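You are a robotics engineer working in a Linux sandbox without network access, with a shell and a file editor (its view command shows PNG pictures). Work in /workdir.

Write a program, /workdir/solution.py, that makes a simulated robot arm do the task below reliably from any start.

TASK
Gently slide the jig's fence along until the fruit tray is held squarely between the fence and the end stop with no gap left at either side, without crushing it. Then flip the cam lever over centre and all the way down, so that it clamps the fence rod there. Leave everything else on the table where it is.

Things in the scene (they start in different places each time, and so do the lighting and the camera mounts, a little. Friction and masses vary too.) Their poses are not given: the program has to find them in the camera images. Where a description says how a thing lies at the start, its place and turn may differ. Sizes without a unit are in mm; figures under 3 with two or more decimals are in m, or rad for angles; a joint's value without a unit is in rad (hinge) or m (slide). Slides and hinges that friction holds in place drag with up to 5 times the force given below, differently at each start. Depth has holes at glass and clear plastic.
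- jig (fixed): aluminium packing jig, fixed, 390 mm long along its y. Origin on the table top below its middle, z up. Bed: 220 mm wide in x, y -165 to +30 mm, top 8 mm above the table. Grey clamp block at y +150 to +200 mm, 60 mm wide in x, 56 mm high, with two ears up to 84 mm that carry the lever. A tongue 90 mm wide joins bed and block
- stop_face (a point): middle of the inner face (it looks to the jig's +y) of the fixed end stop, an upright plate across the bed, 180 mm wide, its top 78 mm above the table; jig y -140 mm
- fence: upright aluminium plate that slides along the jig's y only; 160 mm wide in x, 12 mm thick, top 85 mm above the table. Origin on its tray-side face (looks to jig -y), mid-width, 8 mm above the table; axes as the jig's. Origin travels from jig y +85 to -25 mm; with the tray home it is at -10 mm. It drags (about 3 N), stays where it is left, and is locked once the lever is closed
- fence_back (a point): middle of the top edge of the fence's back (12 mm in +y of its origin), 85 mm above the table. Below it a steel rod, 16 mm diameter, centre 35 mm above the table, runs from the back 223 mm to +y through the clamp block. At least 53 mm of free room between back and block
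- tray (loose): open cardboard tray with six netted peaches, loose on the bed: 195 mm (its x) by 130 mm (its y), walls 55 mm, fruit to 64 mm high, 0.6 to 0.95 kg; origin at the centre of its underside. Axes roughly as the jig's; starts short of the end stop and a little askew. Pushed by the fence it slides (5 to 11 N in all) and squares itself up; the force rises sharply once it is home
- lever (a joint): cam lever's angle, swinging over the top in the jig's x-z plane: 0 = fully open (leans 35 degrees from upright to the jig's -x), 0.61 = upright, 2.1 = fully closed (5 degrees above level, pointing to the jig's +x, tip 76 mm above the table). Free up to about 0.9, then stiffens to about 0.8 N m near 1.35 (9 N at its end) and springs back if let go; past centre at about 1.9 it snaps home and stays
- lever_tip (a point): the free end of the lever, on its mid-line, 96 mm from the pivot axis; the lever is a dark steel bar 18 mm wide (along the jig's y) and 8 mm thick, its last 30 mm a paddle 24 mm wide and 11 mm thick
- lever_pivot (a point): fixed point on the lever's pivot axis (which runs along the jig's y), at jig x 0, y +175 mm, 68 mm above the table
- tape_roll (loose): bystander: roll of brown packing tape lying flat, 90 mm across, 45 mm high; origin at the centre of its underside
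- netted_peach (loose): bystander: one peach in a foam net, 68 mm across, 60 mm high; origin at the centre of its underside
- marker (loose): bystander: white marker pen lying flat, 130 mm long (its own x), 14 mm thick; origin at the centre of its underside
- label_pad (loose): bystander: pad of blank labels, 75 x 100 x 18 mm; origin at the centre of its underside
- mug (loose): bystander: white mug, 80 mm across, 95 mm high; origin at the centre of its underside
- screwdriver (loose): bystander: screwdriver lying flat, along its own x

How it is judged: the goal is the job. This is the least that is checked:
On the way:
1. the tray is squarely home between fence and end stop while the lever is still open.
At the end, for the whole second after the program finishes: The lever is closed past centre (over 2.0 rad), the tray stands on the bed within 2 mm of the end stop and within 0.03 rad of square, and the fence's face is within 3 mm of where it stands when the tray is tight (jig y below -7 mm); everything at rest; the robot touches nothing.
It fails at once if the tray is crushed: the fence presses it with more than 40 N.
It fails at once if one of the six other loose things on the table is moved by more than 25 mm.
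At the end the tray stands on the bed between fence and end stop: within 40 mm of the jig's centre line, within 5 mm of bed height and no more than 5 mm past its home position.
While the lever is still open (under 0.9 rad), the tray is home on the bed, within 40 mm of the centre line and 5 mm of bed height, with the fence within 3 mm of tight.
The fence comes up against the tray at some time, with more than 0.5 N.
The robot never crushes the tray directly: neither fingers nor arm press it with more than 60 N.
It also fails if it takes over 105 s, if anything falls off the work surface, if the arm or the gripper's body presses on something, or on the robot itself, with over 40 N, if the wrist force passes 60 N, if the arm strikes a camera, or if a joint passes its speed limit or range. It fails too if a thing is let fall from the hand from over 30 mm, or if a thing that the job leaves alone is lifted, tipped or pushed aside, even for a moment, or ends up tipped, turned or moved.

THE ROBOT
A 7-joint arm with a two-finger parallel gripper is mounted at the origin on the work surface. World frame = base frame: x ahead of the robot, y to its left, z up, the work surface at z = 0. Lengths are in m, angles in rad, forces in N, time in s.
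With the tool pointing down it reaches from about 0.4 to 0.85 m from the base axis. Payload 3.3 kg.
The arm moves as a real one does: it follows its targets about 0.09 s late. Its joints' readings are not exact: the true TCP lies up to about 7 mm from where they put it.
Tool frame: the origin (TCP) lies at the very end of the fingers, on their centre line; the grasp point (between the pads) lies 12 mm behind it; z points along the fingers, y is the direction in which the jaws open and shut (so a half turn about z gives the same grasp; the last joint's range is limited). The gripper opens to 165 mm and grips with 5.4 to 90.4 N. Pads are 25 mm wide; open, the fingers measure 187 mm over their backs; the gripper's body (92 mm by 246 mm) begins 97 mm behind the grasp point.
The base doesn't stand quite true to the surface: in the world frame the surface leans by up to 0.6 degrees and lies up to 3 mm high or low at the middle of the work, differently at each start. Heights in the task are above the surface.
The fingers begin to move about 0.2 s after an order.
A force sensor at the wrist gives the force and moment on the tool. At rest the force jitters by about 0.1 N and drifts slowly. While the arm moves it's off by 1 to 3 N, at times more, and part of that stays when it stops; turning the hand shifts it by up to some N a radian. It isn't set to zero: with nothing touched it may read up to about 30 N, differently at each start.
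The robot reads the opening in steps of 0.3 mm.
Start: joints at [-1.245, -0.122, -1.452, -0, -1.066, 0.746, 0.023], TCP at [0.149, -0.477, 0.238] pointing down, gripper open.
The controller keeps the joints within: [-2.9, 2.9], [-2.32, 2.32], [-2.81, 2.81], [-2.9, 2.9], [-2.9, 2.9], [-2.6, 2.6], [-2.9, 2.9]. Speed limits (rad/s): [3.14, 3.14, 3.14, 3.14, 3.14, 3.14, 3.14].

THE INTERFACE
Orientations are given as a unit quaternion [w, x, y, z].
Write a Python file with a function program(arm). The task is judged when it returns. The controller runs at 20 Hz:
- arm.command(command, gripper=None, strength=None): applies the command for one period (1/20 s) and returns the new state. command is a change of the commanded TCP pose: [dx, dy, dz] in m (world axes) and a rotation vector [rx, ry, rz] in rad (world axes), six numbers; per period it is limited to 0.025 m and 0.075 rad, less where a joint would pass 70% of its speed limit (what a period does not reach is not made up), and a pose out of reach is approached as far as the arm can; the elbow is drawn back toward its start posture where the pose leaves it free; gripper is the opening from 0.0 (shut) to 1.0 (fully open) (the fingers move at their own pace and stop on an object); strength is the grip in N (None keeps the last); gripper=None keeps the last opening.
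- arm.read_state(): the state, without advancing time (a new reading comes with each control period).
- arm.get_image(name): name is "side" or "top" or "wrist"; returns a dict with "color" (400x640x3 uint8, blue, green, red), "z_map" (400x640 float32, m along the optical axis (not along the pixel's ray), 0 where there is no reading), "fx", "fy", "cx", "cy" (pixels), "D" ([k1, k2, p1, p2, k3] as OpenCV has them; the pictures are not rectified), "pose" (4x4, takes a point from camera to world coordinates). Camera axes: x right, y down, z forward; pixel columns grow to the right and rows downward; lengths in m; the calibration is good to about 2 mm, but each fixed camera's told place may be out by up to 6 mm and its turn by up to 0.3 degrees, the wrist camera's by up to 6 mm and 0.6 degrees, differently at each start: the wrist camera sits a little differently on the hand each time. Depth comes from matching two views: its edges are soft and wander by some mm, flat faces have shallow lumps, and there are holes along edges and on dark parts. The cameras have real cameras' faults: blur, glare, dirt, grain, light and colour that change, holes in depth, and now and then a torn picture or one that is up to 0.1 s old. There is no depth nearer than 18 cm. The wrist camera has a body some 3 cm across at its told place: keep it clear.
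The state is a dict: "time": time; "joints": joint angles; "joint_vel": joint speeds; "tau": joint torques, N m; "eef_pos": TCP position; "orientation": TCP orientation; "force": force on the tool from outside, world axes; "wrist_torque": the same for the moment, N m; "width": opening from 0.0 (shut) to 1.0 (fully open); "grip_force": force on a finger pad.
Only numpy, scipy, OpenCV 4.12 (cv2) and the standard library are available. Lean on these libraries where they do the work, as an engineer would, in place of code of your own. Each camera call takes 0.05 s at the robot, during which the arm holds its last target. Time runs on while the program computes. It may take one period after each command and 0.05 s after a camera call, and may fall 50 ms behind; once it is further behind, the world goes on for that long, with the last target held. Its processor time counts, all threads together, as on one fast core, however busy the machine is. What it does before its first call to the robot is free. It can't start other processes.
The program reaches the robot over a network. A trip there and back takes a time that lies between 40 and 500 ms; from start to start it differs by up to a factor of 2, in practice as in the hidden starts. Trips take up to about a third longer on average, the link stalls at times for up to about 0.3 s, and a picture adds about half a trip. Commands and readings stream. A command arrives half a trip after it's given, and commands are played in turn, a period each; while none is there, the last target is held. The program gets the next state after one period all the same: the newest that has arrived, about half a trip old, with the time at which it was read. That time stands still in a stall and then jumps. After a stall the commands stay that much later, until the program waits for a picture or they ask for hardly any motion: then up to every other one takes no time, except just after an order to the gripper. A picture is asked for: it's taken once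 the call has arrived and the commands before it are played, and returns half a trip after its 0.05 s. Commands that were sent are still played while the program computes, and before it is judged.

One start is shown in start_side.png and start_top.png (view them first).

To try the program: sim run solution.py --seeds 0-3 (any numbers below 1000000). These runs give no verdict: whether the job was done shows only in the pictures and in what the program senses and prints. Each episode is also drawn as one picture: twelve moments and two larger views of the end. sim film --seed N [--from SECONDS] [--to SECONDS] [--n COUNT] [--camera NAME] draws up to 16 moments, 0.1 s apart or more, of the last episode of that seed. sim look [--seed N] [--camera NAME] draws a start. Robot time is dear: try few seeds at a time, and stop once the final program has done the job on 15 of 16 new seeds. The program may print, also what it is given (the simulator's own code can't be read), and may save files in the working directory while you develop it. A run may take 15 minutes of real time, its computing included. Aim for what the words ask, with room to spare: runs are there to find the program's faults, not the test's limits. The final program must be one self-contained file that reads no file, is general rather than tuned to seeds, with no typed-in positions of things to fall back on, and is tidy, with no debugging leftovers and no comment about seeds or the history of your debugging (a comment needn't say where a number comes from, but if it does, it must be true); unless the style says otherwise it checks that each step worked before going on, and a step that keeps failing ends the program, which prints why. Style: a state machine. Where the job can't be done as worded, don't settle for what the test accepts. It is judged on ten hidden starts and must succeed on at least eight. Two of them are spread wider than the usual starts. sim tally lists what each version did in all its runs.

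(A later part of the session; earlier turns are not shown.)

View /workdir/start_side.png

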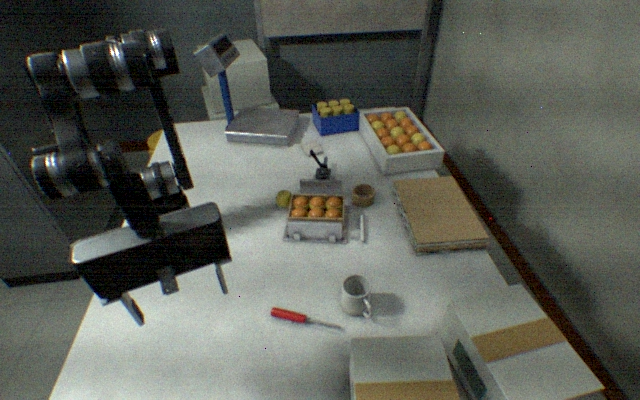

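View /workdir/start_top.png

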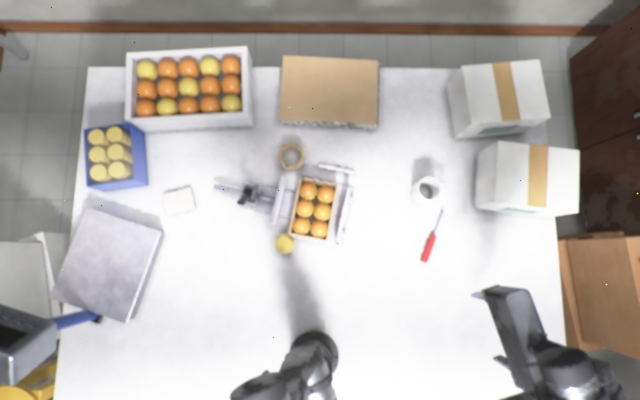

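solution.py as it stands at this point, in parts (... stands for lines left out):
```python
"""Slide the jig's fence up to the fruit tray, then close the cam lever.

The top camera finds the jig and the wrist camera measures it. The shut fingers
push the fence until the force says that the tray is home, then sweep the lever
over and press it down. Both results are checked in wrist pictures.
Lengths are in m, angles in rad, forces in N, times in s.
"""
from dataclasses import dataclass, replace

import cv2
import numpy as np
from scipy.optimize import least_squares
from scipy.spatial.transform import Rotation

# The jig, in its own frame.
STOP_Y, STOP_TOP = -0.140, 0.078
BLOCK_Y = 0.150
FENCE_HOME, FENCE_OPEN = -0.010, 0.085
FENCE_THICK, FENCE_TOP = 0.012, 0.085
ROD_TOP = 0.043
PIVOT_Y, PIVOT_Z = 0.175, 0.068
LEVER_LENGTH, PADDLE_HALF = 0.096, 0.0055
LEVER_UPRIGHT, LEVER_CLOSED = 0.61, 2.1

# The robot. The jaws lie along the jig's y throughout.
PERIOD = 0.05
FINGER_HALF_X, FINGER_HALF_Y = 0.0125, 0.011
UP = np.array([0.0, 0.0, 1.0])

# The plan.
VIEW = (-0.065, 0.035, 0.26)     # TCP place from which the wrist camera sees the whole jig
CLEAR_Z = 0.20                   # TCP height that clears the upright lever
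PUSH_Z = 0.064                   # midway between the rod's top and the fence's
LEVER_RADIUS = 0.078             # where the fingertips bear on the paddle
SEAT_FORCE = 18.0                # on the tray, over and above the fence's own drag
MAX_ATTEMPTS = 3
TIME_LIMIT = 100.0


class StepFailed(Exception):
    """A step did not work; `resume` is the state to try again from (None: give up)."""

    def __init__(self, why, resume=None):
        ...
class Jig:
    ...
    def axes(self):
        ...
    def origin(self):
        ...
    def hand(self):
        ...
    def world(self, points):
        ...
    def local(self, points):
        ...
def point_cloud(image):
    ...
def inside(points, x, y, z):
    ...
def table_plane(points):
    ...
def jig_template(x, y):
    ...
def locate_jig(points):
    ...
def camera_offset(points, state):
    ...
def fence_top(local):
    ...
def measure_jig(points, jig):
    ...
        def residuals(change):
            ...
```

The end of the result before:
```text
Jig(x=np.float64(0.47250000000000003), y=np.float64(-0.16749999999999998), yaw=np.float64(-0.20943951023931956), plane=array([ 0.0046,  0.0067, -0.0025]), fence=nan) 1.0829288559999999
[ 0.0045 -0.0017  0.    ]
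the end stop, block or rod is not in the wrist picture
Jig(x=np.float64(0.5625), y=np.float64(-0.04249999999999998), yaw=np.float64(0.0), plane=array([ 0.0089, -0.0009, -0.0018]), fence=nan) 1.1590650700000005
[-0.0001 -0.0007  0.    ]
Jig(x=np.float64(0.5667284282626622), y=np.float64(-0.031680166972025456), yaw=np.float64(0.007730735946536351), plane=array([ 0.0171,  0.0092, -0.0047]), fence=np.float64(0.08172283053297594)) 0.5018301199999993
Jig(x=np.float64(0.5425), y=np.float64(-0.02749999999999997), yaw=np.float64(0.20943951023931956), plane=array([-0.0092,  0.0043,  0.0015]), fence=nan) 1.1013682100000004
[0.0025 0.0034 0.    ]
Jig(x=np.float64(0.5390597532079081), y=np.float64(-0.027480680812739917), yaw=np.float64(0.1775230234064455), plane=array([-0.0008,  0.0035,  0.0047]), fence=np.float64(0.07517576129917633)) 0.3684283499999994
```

```bash
cd /workdir; cat >> solution.py <<'E'


def lever_angle(local):
    """The lever's angle, from the jig-frame points on the upper side of its paddle."""
    near = inside(local, (-0.11, 0.11), (PIVOT_Y - 0.008, PIVOT_Y + 0.008), (0.06, 0.18))
    x, z = near[:, 0], near[:, 2] - PIVOT_Z
    radius = np.hypot(x, z)
    bar = (radius > 0.05) & (radius < LEVER_LENGTH - 0.004)
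    if bar.sum() < 30:
        raise ValueError("the lever is not in the wrist picture")
    lean = np.arctan2(x[bar], z[bar])
    return LEVER_UPRIGHT + np.median(lean + np.sign(lean) * PADDLE_HALF / radius[bar])


# -------------------------------------------------------------------- motion

def line(start, end, speed):
    """Points one period apart along a straight line."""
    count = max(1, int(np.ceil(np.linalg.norm(np.subtract(end, start)) / (speed * PERIOD))))
    return np.linspace(start, end, count + 1)[1:]


def fingertips_on_lever(angle):
    """Jig-frame TCP place at which the fingers hold the lever at `angle` from behind."""
    lean = angle - LEVER_UPRIGHT
    s, c = np.sin(lean), np.cos(lean)
    if lean < 0:    # the lever leans towards the fingers: its tip rests on their side
        x, z = LEVER_LENGTH * s, LEVER_LENGTH * c - (LEVER_LENGTH - LEVER_RADIUS)
    else:           # the fingers' leading edge rests on the paddle
        x, z = LEVER_RADIUS * s, LEVER_RADIUS * c + PADDLE_HALF * s
    return np.array([x - PADDLE_HALF * c - FINGER_HALF_X, PIVOT_Y, PIVOT_Z + z])


class Robot:
    """Keeps track of the commanded pose and moves it with an eye on the force."""

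    def __init__(self, arm):
        self.arm = arm
        self.state = arm.read_state()
        self.target = self.position
        self.rotation = self.orientation
        self.force_zero = np.array(self.state["force"])

    @property
    def position(self):
        return np.array(self.state["eef_pos"])

    @property
    def orientation(self):
        return Rotation.from_quat(self.state["orientation"], scalar_first=True)

    @property
    def force(self):
        return self.state["force"] - self.force_zero

    def step(self, target=None, turn=(0.0, 0.0, 0.0), **grip):
        target = self.target if target is None else np.array(target)
        self.state = self.arm.command(np.r_[target - self.target, turn], **grip)
        self.target = target
        self.rotation = Rotation.from_rotvec(turn) * self.rotation

    def settle(self):
        """Wait until the link has caught up and the arm is still; return the mean force."""
        readings = []
        for _ in range(80):
            self.step()
            if not readings or self.state["time"] > readings[-1]["time"]:
                readings.append(self.state)
            recent = readings[-5:]
            if len(readings) >= 14 and np.ptp([r["eef_pos"] for r in recent], axis=0).max() < 3e-4:
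                break
        return np.mean([r["force"] for r in recent], axis=0) - self.force_zero

    def tare(self):
        """With nothing touched: settle, zero the force and take the pose read as the one commanded."""
        self.force_zero = self.force_zero + self.settle()
        self.target, self.rotation = self.position, self.orientation

    def set_jaws(self, opening):
        self.step(gripper=opening, strength=60.0)
        for _ in range(60):
            if abs(self.state["width"] - opening) < 0.02:
                return
            self.step()
        raise StepFailed("the jaws do not move as ordered")

    def glide(self, goal, rotation, speed):
        """A smooth straight move through free space."""
        start, turn = self.target, (rotation * self.rotation.inv()).as_rotvec()
        seconds = max(np.linalg.norm(goal - start) / speed, np.linalg.norm(turn) / 0.6, 0.5)
        shares = (1 - np.cos(np.linspace(0, np.pi, int(seconds / PERIOD) + 1))) / 2
        for before, share in zip(shares, shares[1:]):
            self.step(start + share * (goal - start), (share - before) * turn)
            if np.linalg.norm(self.force) > 20.0:
                raise StepFailed("the hand met something on a free move")

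    def move(self, goal, rotation, speed=0.10):
        """Glide to a pose, make up for what the arm fell short, and come to rest there."""
        for _ in range(3):
            self.glide(goal, rotation, speed)
            self.tare()
            if (np.linalg.norm(self.position - goal) < 0.002
                    and (rotation * self.orientation.inv()).magnitude() < 0.02):
                return
        raise StepFailed(f"the arm does not reach {np.round(goal, 3)}")

    def follow(self, path, force_limit, lead, along=None):
        """Follow a path until the force (its part `along` a direction, if given) passes a limit.

        The target never runs more than `lead` ahead of the last place read, which
        bounds the overshoot however slow the link is. Returns whether the force
        stopped the move, and the places and forces read on the way.
        """
        places, forces = [], []
        for point in path:
            for _ in range(80):
                force = np.linalg.norm(self.force) if along is None else self.force @ along
                places.append(self.position)
                forces.append(force)
                if force > force_limit:
                    return True, np.array(places), np.array(forces)
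                if np.linalg.norm(point - self.position) < lead:
                    break
                self.step()
            else:
                raise StepFailed("the arm does not follow its path")
            self.step(point)
        return False, np.array(places), np.array(forces)


# ------------------------------------------------------------- state machine

class Job:
    """Each state is a method that returns the next state or raises StepFailed."""

    def __init__(self, arm):
        self.robot = Robot(arm)
        self.jig = None
        self.drag = None

    def run(self):
        state, failures = self.find_jig, {}
        while state is not None:
            name = state.__name__
            if self.robot.state["time"] > TIME_LIMIT:
                print(f"Gave up before {name}: out of time.")
                return
            try:
                state = state()
            except StepFailed as failure:
                failures[name] = failures.get(name, 0) + 1
                if failure.resume is None or failures[name] >= MAX_ATTEMPTS:
                    print(f"Gave up in {name}: {failure}.")
                    return
                print(f"{name}: {failure}; trying again.")
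                state = failure.resume
        print("Done: the tray is home and the lever is closed.")

    def place(self):
        """The TCP's place in the jig's frame."""
        return self.jig.local(self.robot.position)

    def go(self, place, speed=0.10):
        self.robot.move(self.jig.world(place), self.jig.hand, speed)

    def look(self, camera, interpret):
        """Interpret a depth picture, taking another if it makes no sense."""
        for _ in range(MAX_ATTEMPTS):
            try:
                return interpret(point_cloud(self.robot.arm.get_image(camera)))
            except ValueError as error:
                why = str(error)
        raise StepFailed(why)

    def find_jig(self):
        self.robot.tare()
        self.jig = self.look("top", locate_jig)
        return self.survey

    def survey(self):
        def measure(points):
            offset = self.robot.orientation.apply(camera_offset(points, self.robot.state))
            return measure_jig(points - offset, self.jig), offset

        self.go(VIEW, speed=0.18)
        self.jig, self.offset = self.look("wrist", measure)
        print(self.jig, self.offset)
        return self.reach_fence

    def reach_fence(self):
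        """Lower the shut fingers into the room between the fence and the block."""
        robot, jig = self.robot, self.jig
        y = jig.fence + FENCE_THICK + FINGER_HALF_Y + 0.014
        robot.set_jaws(0.0)
        self.go((0.0, y, FENCE_TOP + 0.025))
        path = jig.world(line(self.place(), (0.0, y, PUSH_Z), 0.02))
        if robot.follow(path, 8.0, lead=0.012)[0]:
            self.rise()
            raise StepFailed("the fingers met something behind the fence", self.survey)
        robot.tare()
        return self.push_fence

    def push_fence(self):
        robot, jig = self.robot, self.jig
        back = jig.axes[:, 1]
        behind = FENCE_THICK + FINGER_HALF_Y
        near = np.array([0.0, FENCE_HOME + behind + 0.008, PUSH_Z])
        path = jig.world(line(self.place(), near, 0.01))
        stopped, places, forces = robot.follow(path, 30.0, lead=0.008, along=back)
        sliding = jig.local(places)[:, 1] < jig.fence + behind - 0.004
        self.drag = np.percentile(forces[sliding], 20)
        path = jig.world(line(jig.local(robot.target), near - (0, 0.02, 0), 0.002))
        stopped, _, _ = robot.follow(path, self.drag + SEAT_FORCE - 4, lead=0.006, along=back)
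        f = robot.settle()
        print("drag", self.drag, stopped, f @ back, self.place()[1] - behind)
        robot.follow(line(robot.target, robot.target + 0.012 * back, 0.02), np.inf, 0.02)
        robot.tare()
        return self.check_tray

    def rise(self):
        self.go((*self.place()[:2], CLEAR_Z))

    def check_tray(self):
        self.rise()
        self.go(VIEW)
        def measure(points):
            local = self.jig.local(points - self.offset)
            return np.mean(fence_top(local)[:, 1]) - FENCE_THICK / 2, lever_angle(local)
        print("fence, lever", self.look("wrist", measure))
        self.measure = measure
        return self.close_lever

    def close_lever(self):
        robot, jig = self.robot, self.jig
        start = fingertips_on_lever(0.0) - (0.014, 0, 0)
        self.go((*start[:2], CLEAR_Z))
        self.go(start, 0.05)
        arc = [fingertips_on_lever(a) for a in np.arange(0.0, 1.9, 0.25 * PERIOD)]
        path = jig.world(np.vstack([line(start, arc[0], 0.02), arc]))
        print(robot.follow(path, 30.0, lead=0.015)[0])
        end = fingertips_on_lever(LEVER_CLOSED) - (0, 0, 0.012)
        print(robot.follow(jig.world(line(arc[-1], end, 0.003)), 14.0, lead=0.006)[0])
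        print(robot.settle(), self.place() - fingertips_on_lever(LEVER_CLOSED))
        robot.follow(line(robot.target, robot.target + 0.015 * UP, 0.02), np.inf, 0.02)
        robot.tare()
        self.rise()
        self.go(VIEW)
        print("fence, lever", self.look("wrist", self.measure))


def program(arm):
    Job(arm).run()
E
cat > wrap.txt <<'E'

_program = program
def program(arm):
    import pickle, time
    log = {'s': [], 'im': []}
    class A:
        def command(self, c, **k):
            s = arm.command(c, **k); log['s'].append((np.array(job.robot.target) + c[:3], s, np.array(job.robot.force_zero))); return s
        def read_state(self): return arm.read_state()
        def get_image(self, n):
            im = arm.get_image(n); log['im'].append((n, im, job.robot.state)); return im
    job = Job(A())
    try: job.run()
    finally:
        j = job.jig
        log['jig'] = j and (j.x, j.y, j.yaw, j.plane, j.fence)
        f = 'd/r_%d_%d.pkl' % (time.time() % 1e6, abs(log['s'][0][1]['force'][0]) * 1000); print(f)
        pickle.dump(log, open(f, 'wb'))
E
cat > plot.py <<'E'
import sys,pickle,numpy as np,cv2
from solution import *
rows=[]
for f in sys.argv[1:]:
    L=pickle.load(open(f,'rb')); j=Jig(*L['jig'])
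    t=np.array([s['time'] for _,s,_ in L['s']]); F=np.array([s['force']-z for _,s,z in L['s']])@j.axes
    P=j.local(np.array([s['eef_pos'] for _,s,_ in L['s']]))
    im=np.full((400,1500,3),255,np.uint8)
    for g in range(-20,41,10): cv2.line(im,(0,260-6*g),(1500,260-6*g),(200,200,200)); cv2.putText(im,str(g),(0,260-6*g),0,.4,(0,0,0))
    for g in range(0,100,5): cv2.line(im,(g*18,0),(g*18,400),(220,220,220)); cv2.putText(im,str(g),(g*18,395),0,.4,(0,0,0))
    for k,c in enumerate([(0,0,255),(0,150,0),(255,0,0)]):
        cv2.polylines(im,[np.c_[t*18,260-6*F[:,k]].astype(np.int32)],False,c,1)
        cv2.polylines(im,[np.c_[t*18,260-P[:,k]*900].astype(np.int32)],False,tuple(170+x//3 for x in c),1)
    rows.append(im)
cv2.imwrite('m.png',np.vstack(rows))
E
cat solution.py wrap.txt > dev.py; sim run dev.py --seeds 1-2; python3 plot.py d/r_*
```

View /workdir/m.png

```text
seed 1: ran (35.58 s, 0.15 s of it while the program computed)
  peaks (forces smoothed over 0.04 s; joint_speed as a share of its limit): {'wrist_N': 15.51, 'joint_speed': 0.23}
  printed:
    Jig(x=np.float64(0.5417112769761607), y=np.float64(-0.03196560277474849), yaw=np.float64(0.18428299385865443), plane=array([-0.00087986,  0.00169711,  0.00529487]), fence=np.float64(0.07482456885013347)) [-3.28667029e-03  2.85973026e-03  4.41108485e-05]
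    Gave up in push_fence: the arm does not follow its path.
    d/r_215609_1289.pkl
seed 2: ran (33.3 s, 0.16 s of it while the program computed)
  peaks (forces smoothed over 0.04 s; joint_speed as a share of its limit): {'wrist_N': 16.75, 'joint_speed': 0.23}
  printed:
    Jig(x=np.float64(0.47092957825811627), y=np.float64(-0.1639158407699108), yaw=np.float64(-0.21397897098003313), plane=array([ 1.15310789e-02,  1.93974950e-06, -3.14810720e-03]), fence=np.float64(0.06640503878621173)) [-4.57343889e-03 -6.53029173e-04 -2.59059184e-05]
    Gave up in push_fence: the arm does not follow its path.
    d/r_215596_327.pkl
seed 1 drawn, picture: /workdir/pics/film_6_1.png
seed 2 drawn, picture: /workdir/pics/film_6_2.png
2 run
```

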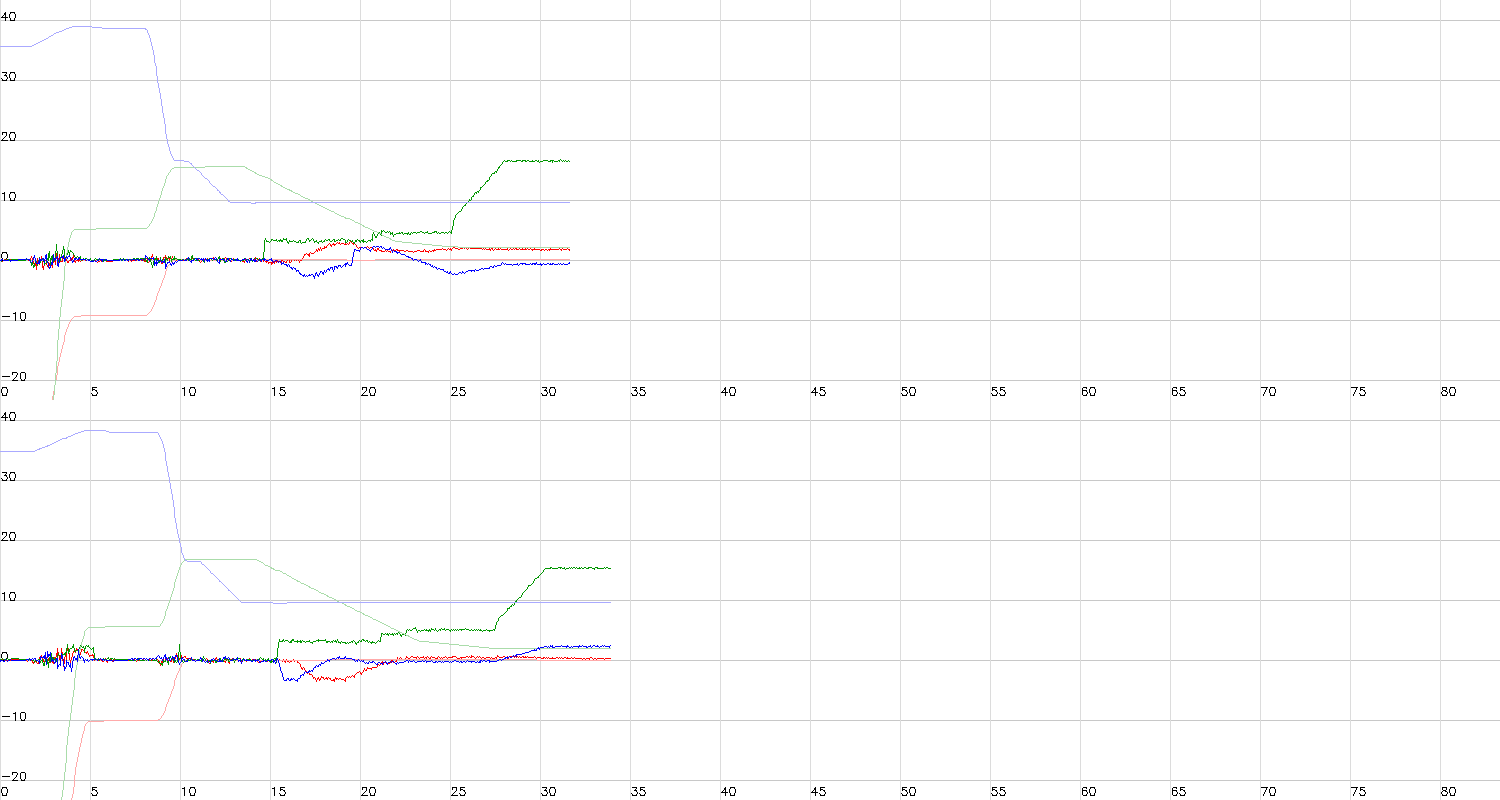

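```bash
cd /workdir; cat > dump.py <<'E'
import sys,pickle,numpy as np
from solution import *
np.set_printoptions(precision=1,suppress=True,linewidth=150)
L=pickle.load(open(sys.argv[1],'rb')); j=Jig(*L['jig']); a,b,n=map(float,sys.argv[2:5])
for c,s,z in L['s'][::int(n)]:
    if a<s['time']<b: print('%.2f'%s['time'],j.local(c)*1e3,j.local(s['eef_pos'])*1e3,(s['force']-z)@j.axes,round(s['width']*165,1),(Rotation.from_quat(s['orientation'],scalar_first=True)*j.hand.inv()).as_rotvec()*1e3)
E
python3 dump.py d/r_215609_1289.pkl 13 32 8; python3 dump.py d/r_215596_327.pkl 23 29 6
```

View /workdir/pics/film_6_2.png

```text
13.21 [  0.  111.8  64. ] [ -0.1 111.8  68. ] [-0.1  0.   0.4] 0.3 [-0.2  0.4 -0. ]
13.62 [  0.  111.8  64. ] [ -0.1 111.9  63.8] [-0.1 -0.  -0.1] 0.3 [-0.1  0.5 -0. ]
14.02 [ -0.1 108.4  63.8] [ -0.  111.9  63.8] [ 0.  -0.  -0.3] 0.3 [-0.   0.4 -0. ]
14.42 [ -0.1 104.4  63.8] [ -0.  109.6  63.8] [-0.3  0.  -0.4] 0.3 [0.1 0.2 1. ]
14.82 [ -0.1 100.4  63.8] [ -0.2 105.   63.6] [-0.2 -0.2 -0.2] 0.3 [ 0.1  0.4 -0.1]
15.22 [-0.1 96.4 63.8] [ -0.6 101.   63.3] [-0.3  0.1 -0.4] 0.3 [-0.   1.4 -0.1]
15.61 [-0.  92.4 63.9] [-0.8 98.3 63.2] [-0.1  3.1 -1.7] 0.3 [ 1.4  2.3 -0.2]
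16.02 [-0.  88.4 63.9] [-0.8 93.6 63.5] [-0.1  3.  -3.1] 0.3 [ 0.9  2.5 -0.2]
16.42 [-0.  84.4 63.9] [-0.8 89.  63.9] [-0.1  3.1 -3.4] 0.3 [-0.1  2.4 -0.1]
16.82 [-0.  80.4 63.9] [-0.8 84.9 63.9] [-1.5  3.2 -2.5] 0.3 [-0.3  2.2 -0.1]
17.22 [-0.  76.4 63.9] [-0.7 80.9 63.9] [-2.4  3.2 -1.9] 0.3 [-0.2  2.  -0.1]
17.62 [-0.  72.5 63.9] [-0.5 76.9 63.9] [-3.1  3.3 -1.1] 0.3 [-0.2  1.5 -0.1]
18.02 [-0.  68.5 63.9] [-0.1 72.9 64. ] [-3.3  3.2 -0.4] 0.3 [-0.1  0.5 -0.1]
18.42 [-0.  64.5 63.9] [ 0.1 68.9 64. ] [-3.4  3.   0.1] 0.3 [-0.   0.1 -0.1]
18.82 [-0.  60.5 63.9] [ 0.2 64.9 64. ] [-3.3  2.9  0.2] 0.3 [-0.  -0.2 -0. ]
19.22 [-0.  56.5 63.9] [ 0.3 60.9 64. ] [-3.1  2.9  0.5] 0.3 [ 0.  -0.5 -0. ]
19.62 [-0.  52.5 63.9] [ 0.3 56.9 64. ] [-2.8  3.2  0.1] 0.3 [ 0.  -0.3  0. ]
20.02 [-0.  48.5 63.9] [ 0.3 52.9 64.1] [-2.1  3.1 -0.3] 0.3 [ 0.  -0.2  0. ]
20.42 [-0.  44.5 64. ] [ 0.3 48.9 64.1] [-1.2  3.3 -0.6] 0.3 [ 0.  -0.2  0. ]
20.82 [-0.  40.5 64. ] [ 0.2 45.  64.1] [-1.2  2.9 -0.5] 0.3 [ 0.  -0.1 -0. ]
21.22 [-0.  36.5 64. ] [ 0.2 41.1 64.1] [-0.5  4.3 -0.6] 0.3 [0.1 0.  0.2]
21.62 [-0.  32.5 64. ] [ 0.2 37.1 64.1] [-0.5  4.3 -0.4] 0.3 [0.1 0.1 0.1]
22.02 [-0.  28.5 64. ] [ 0.2 33.  64.1] [-0.2  4.4 -0.7] 0.3 [ 0.1  0.1 -0. ]
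22.42 [-0.  24.5 64. ] [ 0.1 29.  64.1] [ 0.1  4.3 -0.4] 0.3 [ 0.2  0.1 -0. ]
22.82 [ 0.  20.9 64. ] [ 0.1 25.2 64.1] [ 0.4  4.9 -0.2] 0.3 [0.2 0.3 0.2]
23.22 [ 0.  20.1 64. ] [ 0.1 21.3 64.1] [ 0.6  4.5 -0.3] 0.3 [0.2 0.3 0.1]
23.62 [ 0.  19.3 64. ] [ 0.1 20.4 64.1] [ 0.4  4.9 -0.1] 0.3 [0.2 0.3 0.1]
24.01 [ 0.  18.5 64. ] [ 0.1 19.6 64.1] [ 0.4  5.1 -0.2] 0.3 [0.2 0.3 0.1]
24.42 [ 0.  17.7 64. ] [ 0.1 18.8 64.1] [ 0.4  5.1 -0.3] 0.3 [0.2 0.3 0.1]
24.82 [ 0.  16.9 64. ] [ 0.1 18.  64.1] [ 0.3  5.1 -0.2] 0.3 [0.2 0.3 0.1]
25.22 [ 0.  16.1 64. ] [ 0.1 17.2 64.1] [ 0.5  5.1 -0.3] 0.3 [0.2 0.3 0.1]
25.62 [ 0.  15.3 64. ] [ 0.1 16.4 64.1] [ 0.5  5.1 -0.3] 0.3 [0.2 0.3 0.1]
26.02 [-0.  14.5 64. ] [ 0.1 15.6 64.1] [ 0.4  5.1 -0.3] 0.3 [0.2 0.3 0.1]
26.42 [-0.  13.7 64. ] [ 0.1 14.8 64.1] [ 0.2  4.9 -0.4] 0.3 [0.2 0.4 0.1]
26.82 [-0.  12.9 64. ] [ 0.1 14.  64.1] [ 0.4  4.8 -0.2] 0.3 [0.2 0.4 0.1]
27.21 [-0.  12.1 64. ] [ 0.1 13.2 64.1] [ 0.4  4.8 -0.4] 0.3 [0.2 0.4 0.1]
27.62 [-0.  11.3 64. ] [ 0.1 12.7 64.1] [ 0.7  6.4 -0.1] 0.3 [0.4 0.5 0.4]
28.01 [-0.  10.5 64. ] [ 0.  12.7 64.1] [0.5 7.8 0.2] 0.3 [1.2 0.9 0.9]
28.41 [-0.   9.7 64. ] [ 0.  12.6 64.1] [0.6 9.  0.5] 0.3 [2.2 1.2 1.2]
28.82 [-0.   8.9 64. ] [ 0.  12.6 64.1] [ 0.4 10.3  0.9] 0.3 [3.3 1.6 1.6]
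29.22 [-0.   8.1 64. ] [ 0.  12.6 64.1] [ 0.4 11.6  1.2] 0.3 [4.3 2.  1.9]
29.62 [-0.   7.3 64. ] [ 0.  12.6 64.2] [ 0.4 12.9  1.5] 0.3 [5.3 2.4 2.3]
30.01 [ 0.   6.7 64. ] [-0.  12.6 64.2] [ 0.4 14.3  2.1] 0.3 [6.4 2.7 2.6]
30.42 [ 0.   6.7 64. ] [-0.  12.6 64.2] [ 0.3 15.3  2.1] 0.3 [7.2 3.1 2.9]
30.82 [ 0.   6.7 64. ] [-0.  12.6 64.2] [ 0.3 15.3  2.1] 0.3 [7.2 3.1 2.9]
31.22 [ 0.   6.7 64. ] [-0.  12.6 64.2] [ 0.4 15.3  2.4] 0.3 [7.2 3.1 2.9]
31.62 [ 0.   6.7 64. ] [-0.  12.6 64.2] [ 0.3 15.4  2.1] 0.3 [7.2 3.1 2.9]
23.27 [ 0.  17.2 64. ] [ 0.1 18.1 64. ] [ 1.6  4.6 -0.2] 0.3 [-0.   0.3 -0.1]
23.56 [-0.  16.6 64. ] [ 0.2 17.5 64. ] [ 1.7  4.4 -0.5] 0.3 [-0.1  0.2 -0.1]
23.87 [-0. 16. 64.] [ 0.2 16.9 64. ] [ 1.6  4.5 -0.8] 0.3 [-0.1  0.2 -0.1]
24.16 [ 0.  15.4 64. ] [ 0.2 16.3 64. ] [ 1.6  4.7 -1.1] 0.3 [-0.1  0.2 -0.1]
24.47 [-0.  14.8 64. ] [ 0.2 15.7 64. ] [ 1.8  4.4 -1.5] 0.3 [-0.1  0.2 -0.1]
24.77 [ 0.  14.2 64. ] [ 0.2 15.1 64. ] [ 1.7  4.6 -1.9] 0.3 [-0.1  0.2 -0.1]
25.07 [-0.  13.6 64. ] [ 0.2 14.5 64. ] [ 1.6  4.4 -2.3] 0.3 [-0.1  0.2 -0.1]
25.36 [-0. 13. 64.] [ 0.2 14.4 64. ] [ 1.9  7.6 -2.4] 0.3 [0.1 0.3 0.8]
25.67 [ 0.  12.4 64. ] [ 0.2 14.4 64. ] [ 2.   8.6 -2.1] 0.3 [0.8 0.2 1.2]
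25.97 [-0.  11.8 64. ] [ 0.2 14.4 64. ] [ 1.8  9.6 -1.9] 0.3 [1.6 0.1 1.5]
26.27 [ 0.  11.2 64. ] [ 0.2 14.4 64. ] [ 1.9 10.6 -1.8] 0.3 [ 2.5 -0.1  1.8]
26.57 [-0.  10.6 64. ] [ 0.1 14.4 64. ] [ 1.9 11.3 -1.7] 0.3 [ 3.3 -0.2  2.1]
26.87 [-0. 10. 64.] [ 0.1 14.4 64. ] [ 1.9 12.4 -1.5] 0.3 [ 4.1 -0.3  2.4]
27.17 [-0.   9.4 64. ] [ 0.1 14.4 64. ] [ 1.9 13.4 -1.2] 0.3 [ 4.9 -0.4  2.7]
27.47 [-0.   8.8 64. ] [ 0.1 14.4 64. ] [ 1.8 14.4 -1. ] 0.3 [ 5.7 -0.5  3. ]
27.77 [-0.   8.4 64. ] [ 0.1 14.4 64. ] [ 1.7 15.4 -1. ] 0.3 [ 6.6 -0.7  3.2]
28.07 [-0.   8.4 64. ] [ 0.1 14.4 64. ] [ 1.7 16.4 -0.6] 0.3 [ 7.4 -0.8  3.5]
28.37 [-0.   8.4 64. ] [ 0.1 14.4 64. ] [ 2.  16.4 -0.7] 0.3 [ 7.4 -0.8  3.6]
28.67 [-0.   8.4 64. ] [ 0.1 14.4 64. ] [ 1.8 16.6 -0.7] 0.3 [ 7.4 -0.8  3.6]
28.96 [-0.   8.4 64. ] [ 0.1 14.4 64. ] [ 1.7 16.4 -0.6] 0.3 [ 7.4 -0.8  3.6]
```

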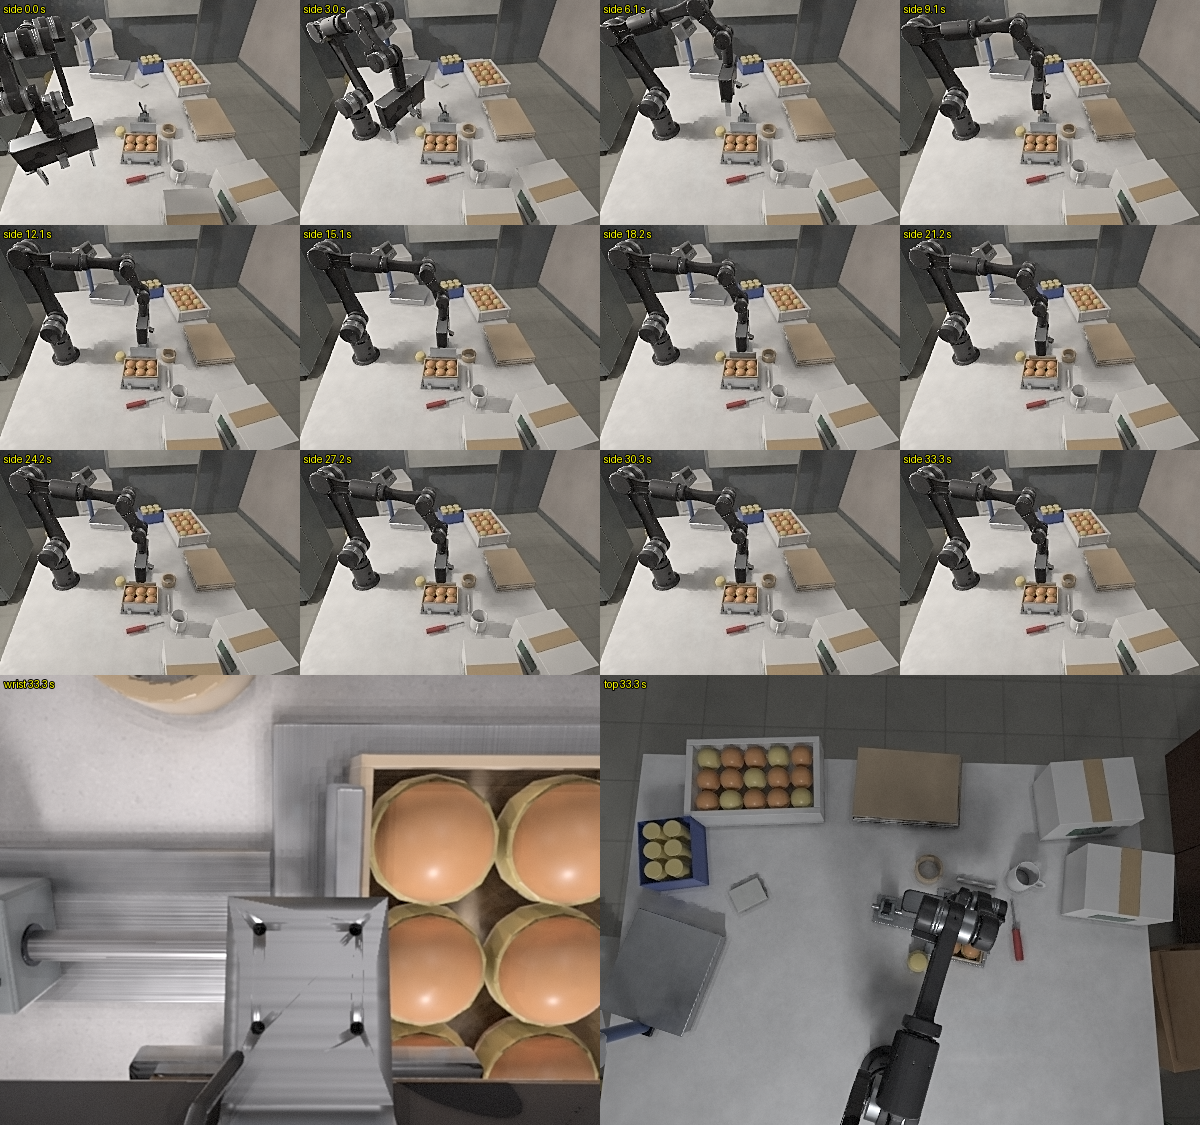

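```bash
cd /workdir; python3 - <<'E'
s=open('solution.py').read()
i=s.index('    def survey(self):'); k=s.index('def program(arm):')
s=s[:i]+'''    def survey(self):
        def measure(points):
            offset = camera_offset(points, self.robot.state)
            return measure_jig(points - self.robot.orientation.apply(offset), self.jig), offset

        self.robot.set_jaws(1.0)
        self.go(VIEW, speed=0.18)
        self.jig, self.camera_offset = self.look("wrist", measure)
        print(self.jig, self.camera_offset)
        return self.reach_fence

    def reach_fence(self):
        """Lower the shut fingers into the room between the fence and the block."""
        robot, jig = self.robot, self.jig
        y = jig.fence + FINGERS_BEHIND + 0.014
        robot.set_jaws(0.0)
        self.go((0.0, y, CLEAR_Z))
        self.go((0.0, y, FENCE_TOP + 0.02))
        if robot.follow(jig.world(line(self.place(), (0.0, y, PUSH_Z), 0.02)), 8.0).stopped:
            self.rise()
            raise StepFailed("the fingers met something behind the fence", self.survey)
        robot.tare()
        return self.push_fence

    def push_fence(self):
        """Slide the fence most of the way, then creep on until the force rises."""
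        robot, jig = self.robot, self.jig
        back = jig.axes[:, 1]
        home = jig.world((0.0, FENCE_HOME + FINGERS_BEHIND, PUSH_Z))
        push = robot.follow(line(robot.target, home + 0.006 * back, 0.009), SLIDE_FORCE, back)
        sliding = jig.local(push.places)[:, 1] < jig.fence + FINGERS_BEHIND - 0.004
        if self.pushes == 0 and sliding.sum() >= 10:
            self.drag = np.percentile(push.forces[sliding], 20)
        seat_force = self.drag + SEAT_FORCES[self.pushes]
        self.pushes += 1
        push = robot.follow(line(robot.target, home - 0.025 * back, 0.003), seat_force, back)
        robot.settle()
        felt = self.place()[1] - FINGERS_BEHIND
        print("drag", self.drag, push.stopped, robot.force @ back, felt)
        robot.back_off(0.010 * back)
        self.rise()
        if not push.stopped:
            raise StepFailed("the fence did not come up against the tray")
        return self.check_tray

    def check_tray(self):
        self.inspect()
        gap = self.jig.fence - FENCE_HOME
        if abs(gap) > HOME_TOLERANCE:
            raise StepFailed(f"the fence is {1000 * gap:.1f} mm from home", self.reach_fence)
        return self.reach_lever

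    def reach_lever(self):
        """Lower the shut fingers on the open side of the lever."""
        start = fingertips_on_lever(0.0) - (0.014, 0.0, 0.0)
        self.go((*start[:2], CLEAR_Z))
        self.go(start, speed=0.05)
        return self.flip_lever

    def flip_lever(self):
        """Sweep the lever over centre, then press it gently onto its stop."""
        robot, jig = self.robot, self.jig
        arc = jig.world([fingertips_on_lever(a) for a in np.arange(0.0, 1.9, 0.25 * PERIOD)])
        sweep = robot.follow(np.vstack([line(robot.target, arc[0], 0.02), arc]), 35.0)
        if not sweep.stopped:
            below = jig.world(fingertips_on_lever(LEVER_CLOSED) - 0.015 * UP)
            press = robot.follow(line(robot.target, below, 0.004), PRESS_FORCE, UP)
            print(press.stopped, robot.settle(), self.place() - fingertips_on_lever(LEVER_CLOSED))
        robot.back_off(0.015 * UP)
        self.rise()
        return self.check_lever

    def check_lever(self):
        angle = self.inspect()
        if angle < LEVER_CLOSED - 0.1:
            raise StepFailed(f"the lever stands at {angle:.2f} rad", self.reach_lever)
        gap = self.jig.fence - FENCE_HOME
        if abs(gap) > HOME_TOLERANCE:
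            raise StepFailed(f"the fence is clamped {1000 * gap:.1f} mm from home")
        return None


'''+s[k:]
s=s.replace('''    def look(self, camera''','''    def rise(self):
        self.go((*self.place()[:2], CLEAR_Z))

    def inspect(self):
        """From the viewing place: measure the jig and its fence anew and return the lever's angle."""
        def measure(points):
            points = points - self.robot.orientation.apply(self.camera_offset)
            jig = replace(self.jig, fence=np.mean(fence_top(self.jig.local(points))[:, 1]) - FENCE_THICK / 2)
            return jig, lever_angle(jig.local(points))

        self.go(VIEW)
        self.jig, angle = self.look("wrist", measure)
        print("fence", self.jig.fence, "lever", angle)
        return angle

    def look(self, camera''')
s=s.replace("        self.drag = None\n","        self.camera_offset = None\n        self.drag = FENCE_DRAG\n        self.pushes = 0\n")
s=s.replace('''SEAT_FORCE = 18.0                # on the tray, over and above the fence's own drag
''','''FINGERS_BEHIND = FENCE_THICK + FINGER_HALF_Y     # from the fence's face to the pushing TCP
SLIDE_FORCE = 25.0               # more than fence and tray ever drag together
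SEAT_FORCES = (15.0, 20.0, 25.0)  # on the tray, beyond the fence's drag, push by push
PRESS_FORCE = 14.0               # on the closed lever
HOME_TOLERANCE = 0.002
''')
s=s.replace("ROD_TOP = 0.043\n","FENCE_DRAG = 3.0\nROD_TOP = 0.043\n").replace("FENCE_HOME, FENCE_OPEN = -0.010, 0.085","FENCE_HOME = -0.010")
i=s.index('    def follow('); k=s.index('# ------------------------------------------------------------- state')
s=s[:i]+'''    def follow(self, path, force_limit, along=None):
        """Follow a path until the force (its part `along` a direction, if given) passes a limit.

        The target leads the last place read by no more than the force read bends
        the arm, plus MAX_LEAD. That bounds the overshoot however slow the link is.
        """
        places, forces = [], []
        for point in path:
            for _ in range(80):
                load = np.linalg.norm(self.force)
                places.append(self.position)
                forces.append(load if along is None else self.force @ along)
                if forces[-1] > force_limit:
                    return Trace(True, np.array(places), np.array(forces))
                if np.linalg.norm(point - self.position) < MAX_LEAD + load / ARM_STIFFNESS:
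                    break
                self.step()
            else:
                raise StepFailed("the arm does not follow its path")
            self.step(point)
        return Trace(False, np.array(places), np.array(forces))

    def back_off(self, shift):
        """Take the load off a contact and stand clear of it by `shift`."""
        for point in line(self.target, self.position + shift, 0.02):
            self.step(point)
        self.tare()


'''+s[k:]
s=s.replace("class Robot:",'''class Trace(NamedTuple):
    """Whether the force stopped a guarded move, and what was read on the way."""
    stopped: bool
    places: np.ndarray
    forces: np.ndarray


class Robot:''').replace("import dataclass, replace\n","import dataclass, replace\nfrom typing import NamedTuple\n")
s=s.replace("UP = np","ARM_STIFFNESS = 1600.0           # N/m, sideways at the TCP, as measured\nMAX_LEAD = 0.008\nUP = np")
open('solution.py','w').write(s)
E
mkdir -p old; mv d/r_* old/; cat solution.py wrap.txt > dev.py; sim run dev.py --seeds 2-3; python3 plot.py d/r_*
```

View /workdir/m.png

```text
seed 2: ran (62.33 s, 0.16 s of it while the program computed)
  peaks (forces smoothed over 0.04 s; joint_speed as a share of its limit): {'wrist_N': 20.83, 'joint_speed': 0.23}
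  printed:
    Jig(x=np.float64(0.47136495210862156), y=np.float64(-0.16413010329355152), yaw=np.float64(-0.20981759941373634), plane=array([ 1.14109334e-02, -1.28785938e-05, -3.09171952e-03]), fence=np.float64(0.0665875107294343)) [ 0.00435344 -0.00160651  0.        ]
    drag 3.007255501094083 True 20.26991127374872 -0.008522612982064613
    fence -0.00958516403073063 lever 0.27426666851038123
    True [-5.82692698  1.61552948 19.41856462] [-4.80193450e-04  3.57340576e-04  9.11116022e-05]
    fence -0.009358847877878378 lever 2.1138973478230727
    Done: the tray is home and the lever is closed.
    d/r_215940_327.pkl
seed 3: ran (67.62 s, 0.18 s of it while the program computed)
  peaks (forces smoothed over 0.04 s; joint_speed as a share of its limit): {'wrist_N': 19.76, 'joint_speed': 0.23}
  printed:
    Jig(x=np.float64(0.567744081795148), y=np.float64(-0.03213537913423007), yaw=np.float64(0.015229913281922131), plane=array([ 0.01752816,  0.00825315, -0.00435295]), fence=np.float64(0.08103834387001277)) [-0.00012734 -0.00056399  0.        ]
    drag 3.1575773112875845 True 19.949063290631624 -0.011137746275247076
    fence -0.009427158127627832 lever 0.15896482772281634
    True [ 0.32672192  0.04637229 19.11696692] [ 0.00300891 -0.00059801 -0.00427814]
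    fence -0.009603986225479599 lever 2.1147695429411355
    Done: the tray is home and the lever is closed.
    d/r_215966_4000.pkl
seed 2 drawn, picture: /workdir/pics/film_8_2.png
seed 3 drawn, picture: /workdir/pics/film_8_3.png
2 run
```

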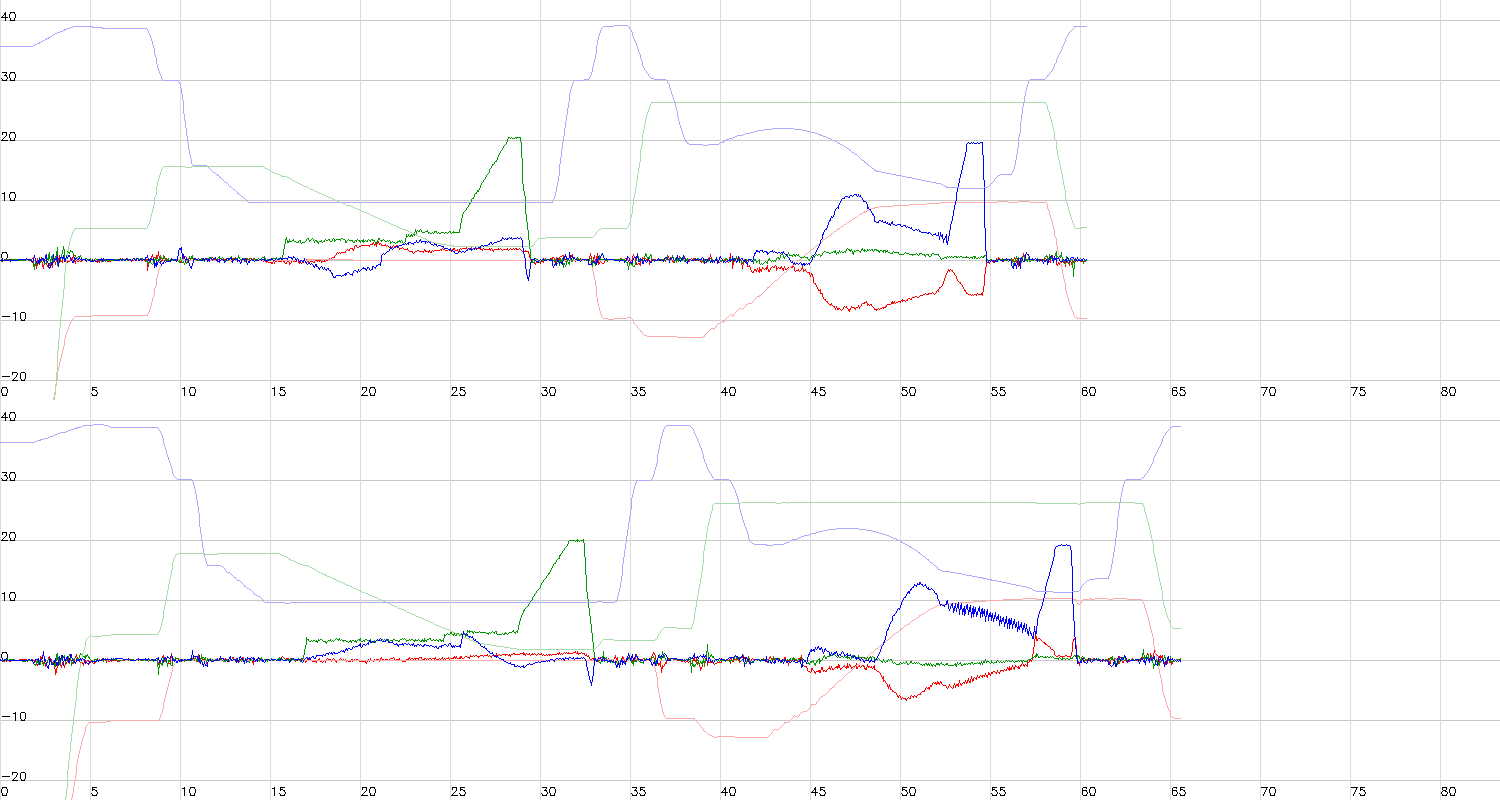

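View /workdir/pics/film_8_3.png

```bash
cd /workdir; rm -f l.txt; for s in $(seq 10 33); do sim look --seed $s --camera top | cut -d' ' -f2 >> l.txt; done; python3 -c "
import cv2,numpy as np
im=[cv2.imread(l.strip())[110:330,170:470] for l in open('l.txt')]
cv2.imwrite('m2.png',np.vstack([np.hstack(im[i:i+6]) for i in range(0,24,6)]))"
python3 - <<'E'
s=open('solution.py').read()
s+='''
def program(arm):
    r=Robot(arm); r.tare(); a=-0.9
    rot=Jig(0,0,a,np.zeros(3)).hand
    for rad in (0.42,0.36,0.32,0.28):
        r.glide(np.array([rad*np.cos(a),rad*np.sin(a),0.13]),rot,0.1); f=r.settle()
        print(rad,(r.position-r.target).round(4),f.round(1),r.state['joints'].round(2))
'''
open('p2.py','w').write(s)
E
sim run p2.py --seeds 1
```

View /workdir/m2.png

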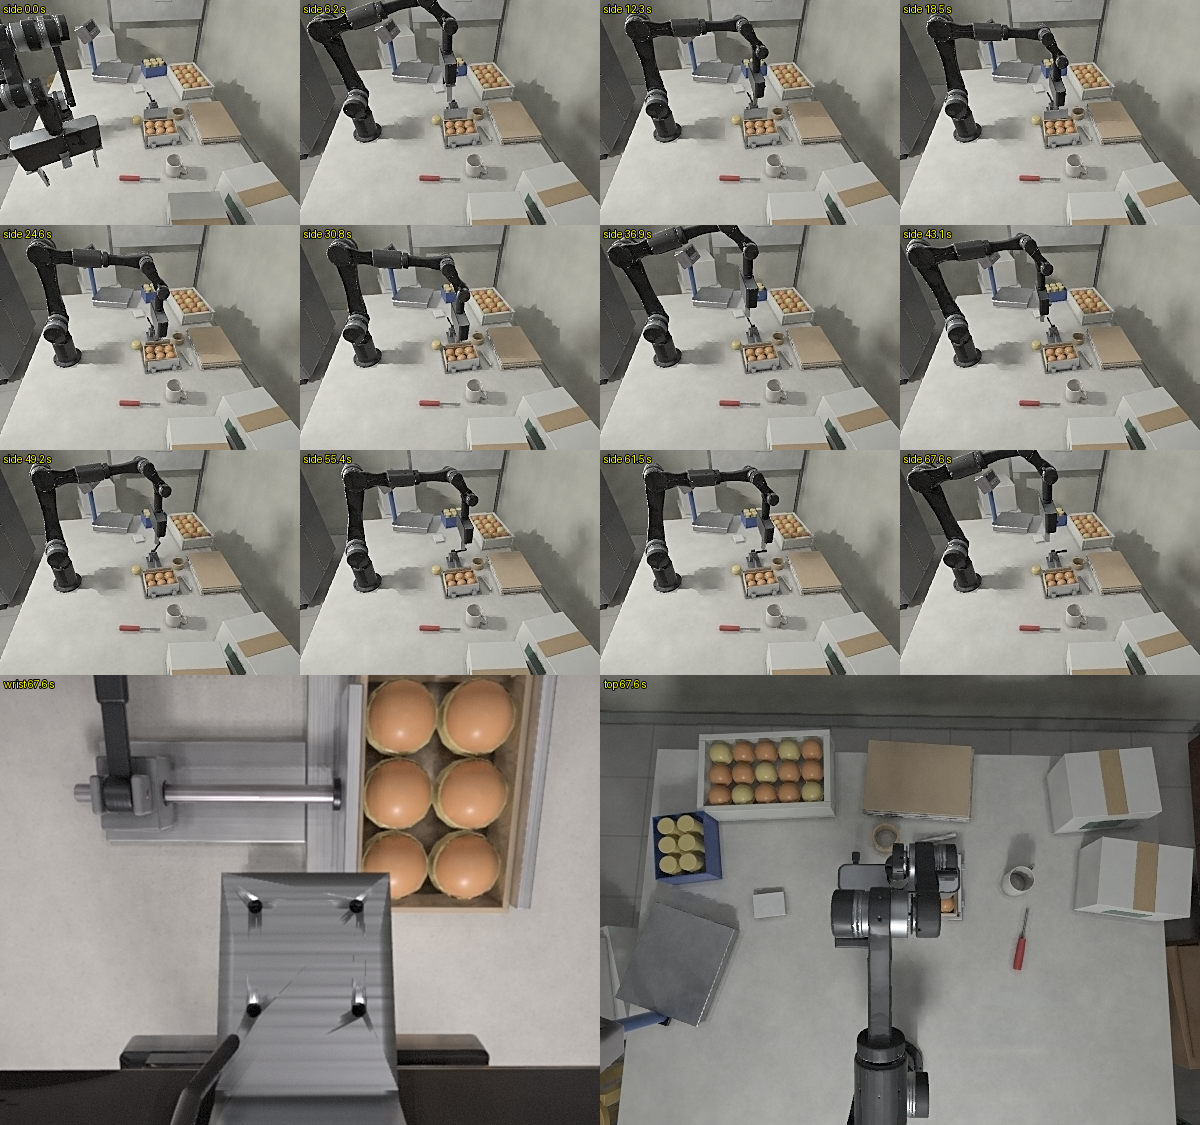

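```text
seed 1: ran (9.44 s)
  peaks (forces smoothed over 0.04 s; joint_speed as a share of its limit): {'wrist_N': 1.88, 'joint_speed': 0.14}
  printed:
    0.42 [-0.0007 -0.0012  0.0026] [ 0.3  0.6 -0.1] [-0.87 -0.33 -1.82 -0.   -1.09  0.55  0.03]
    0.36 [-0.0003 -0.0009  0.0028] [0.5 0.5 0.2] [-0.87 -0.49 -1.92 -0.   -1.17  0.53  0.03]
    0.32 [-0.0006 -0.0009  0.0027] [ 0.4  0.5 -0. ] [-0.86 -0.6  -1.99 -0.   -1.22  0.53  0.03]
    0.28 [-0.     -0.0005  0.0027] [ 0.4  0.5 -0. ] [-0.86 -0.72 -2.05 -0.   -1.29  0.52  0.04]
seed 1 drawn, picture: /workdir/pics/film_9_1.png
1 run
```

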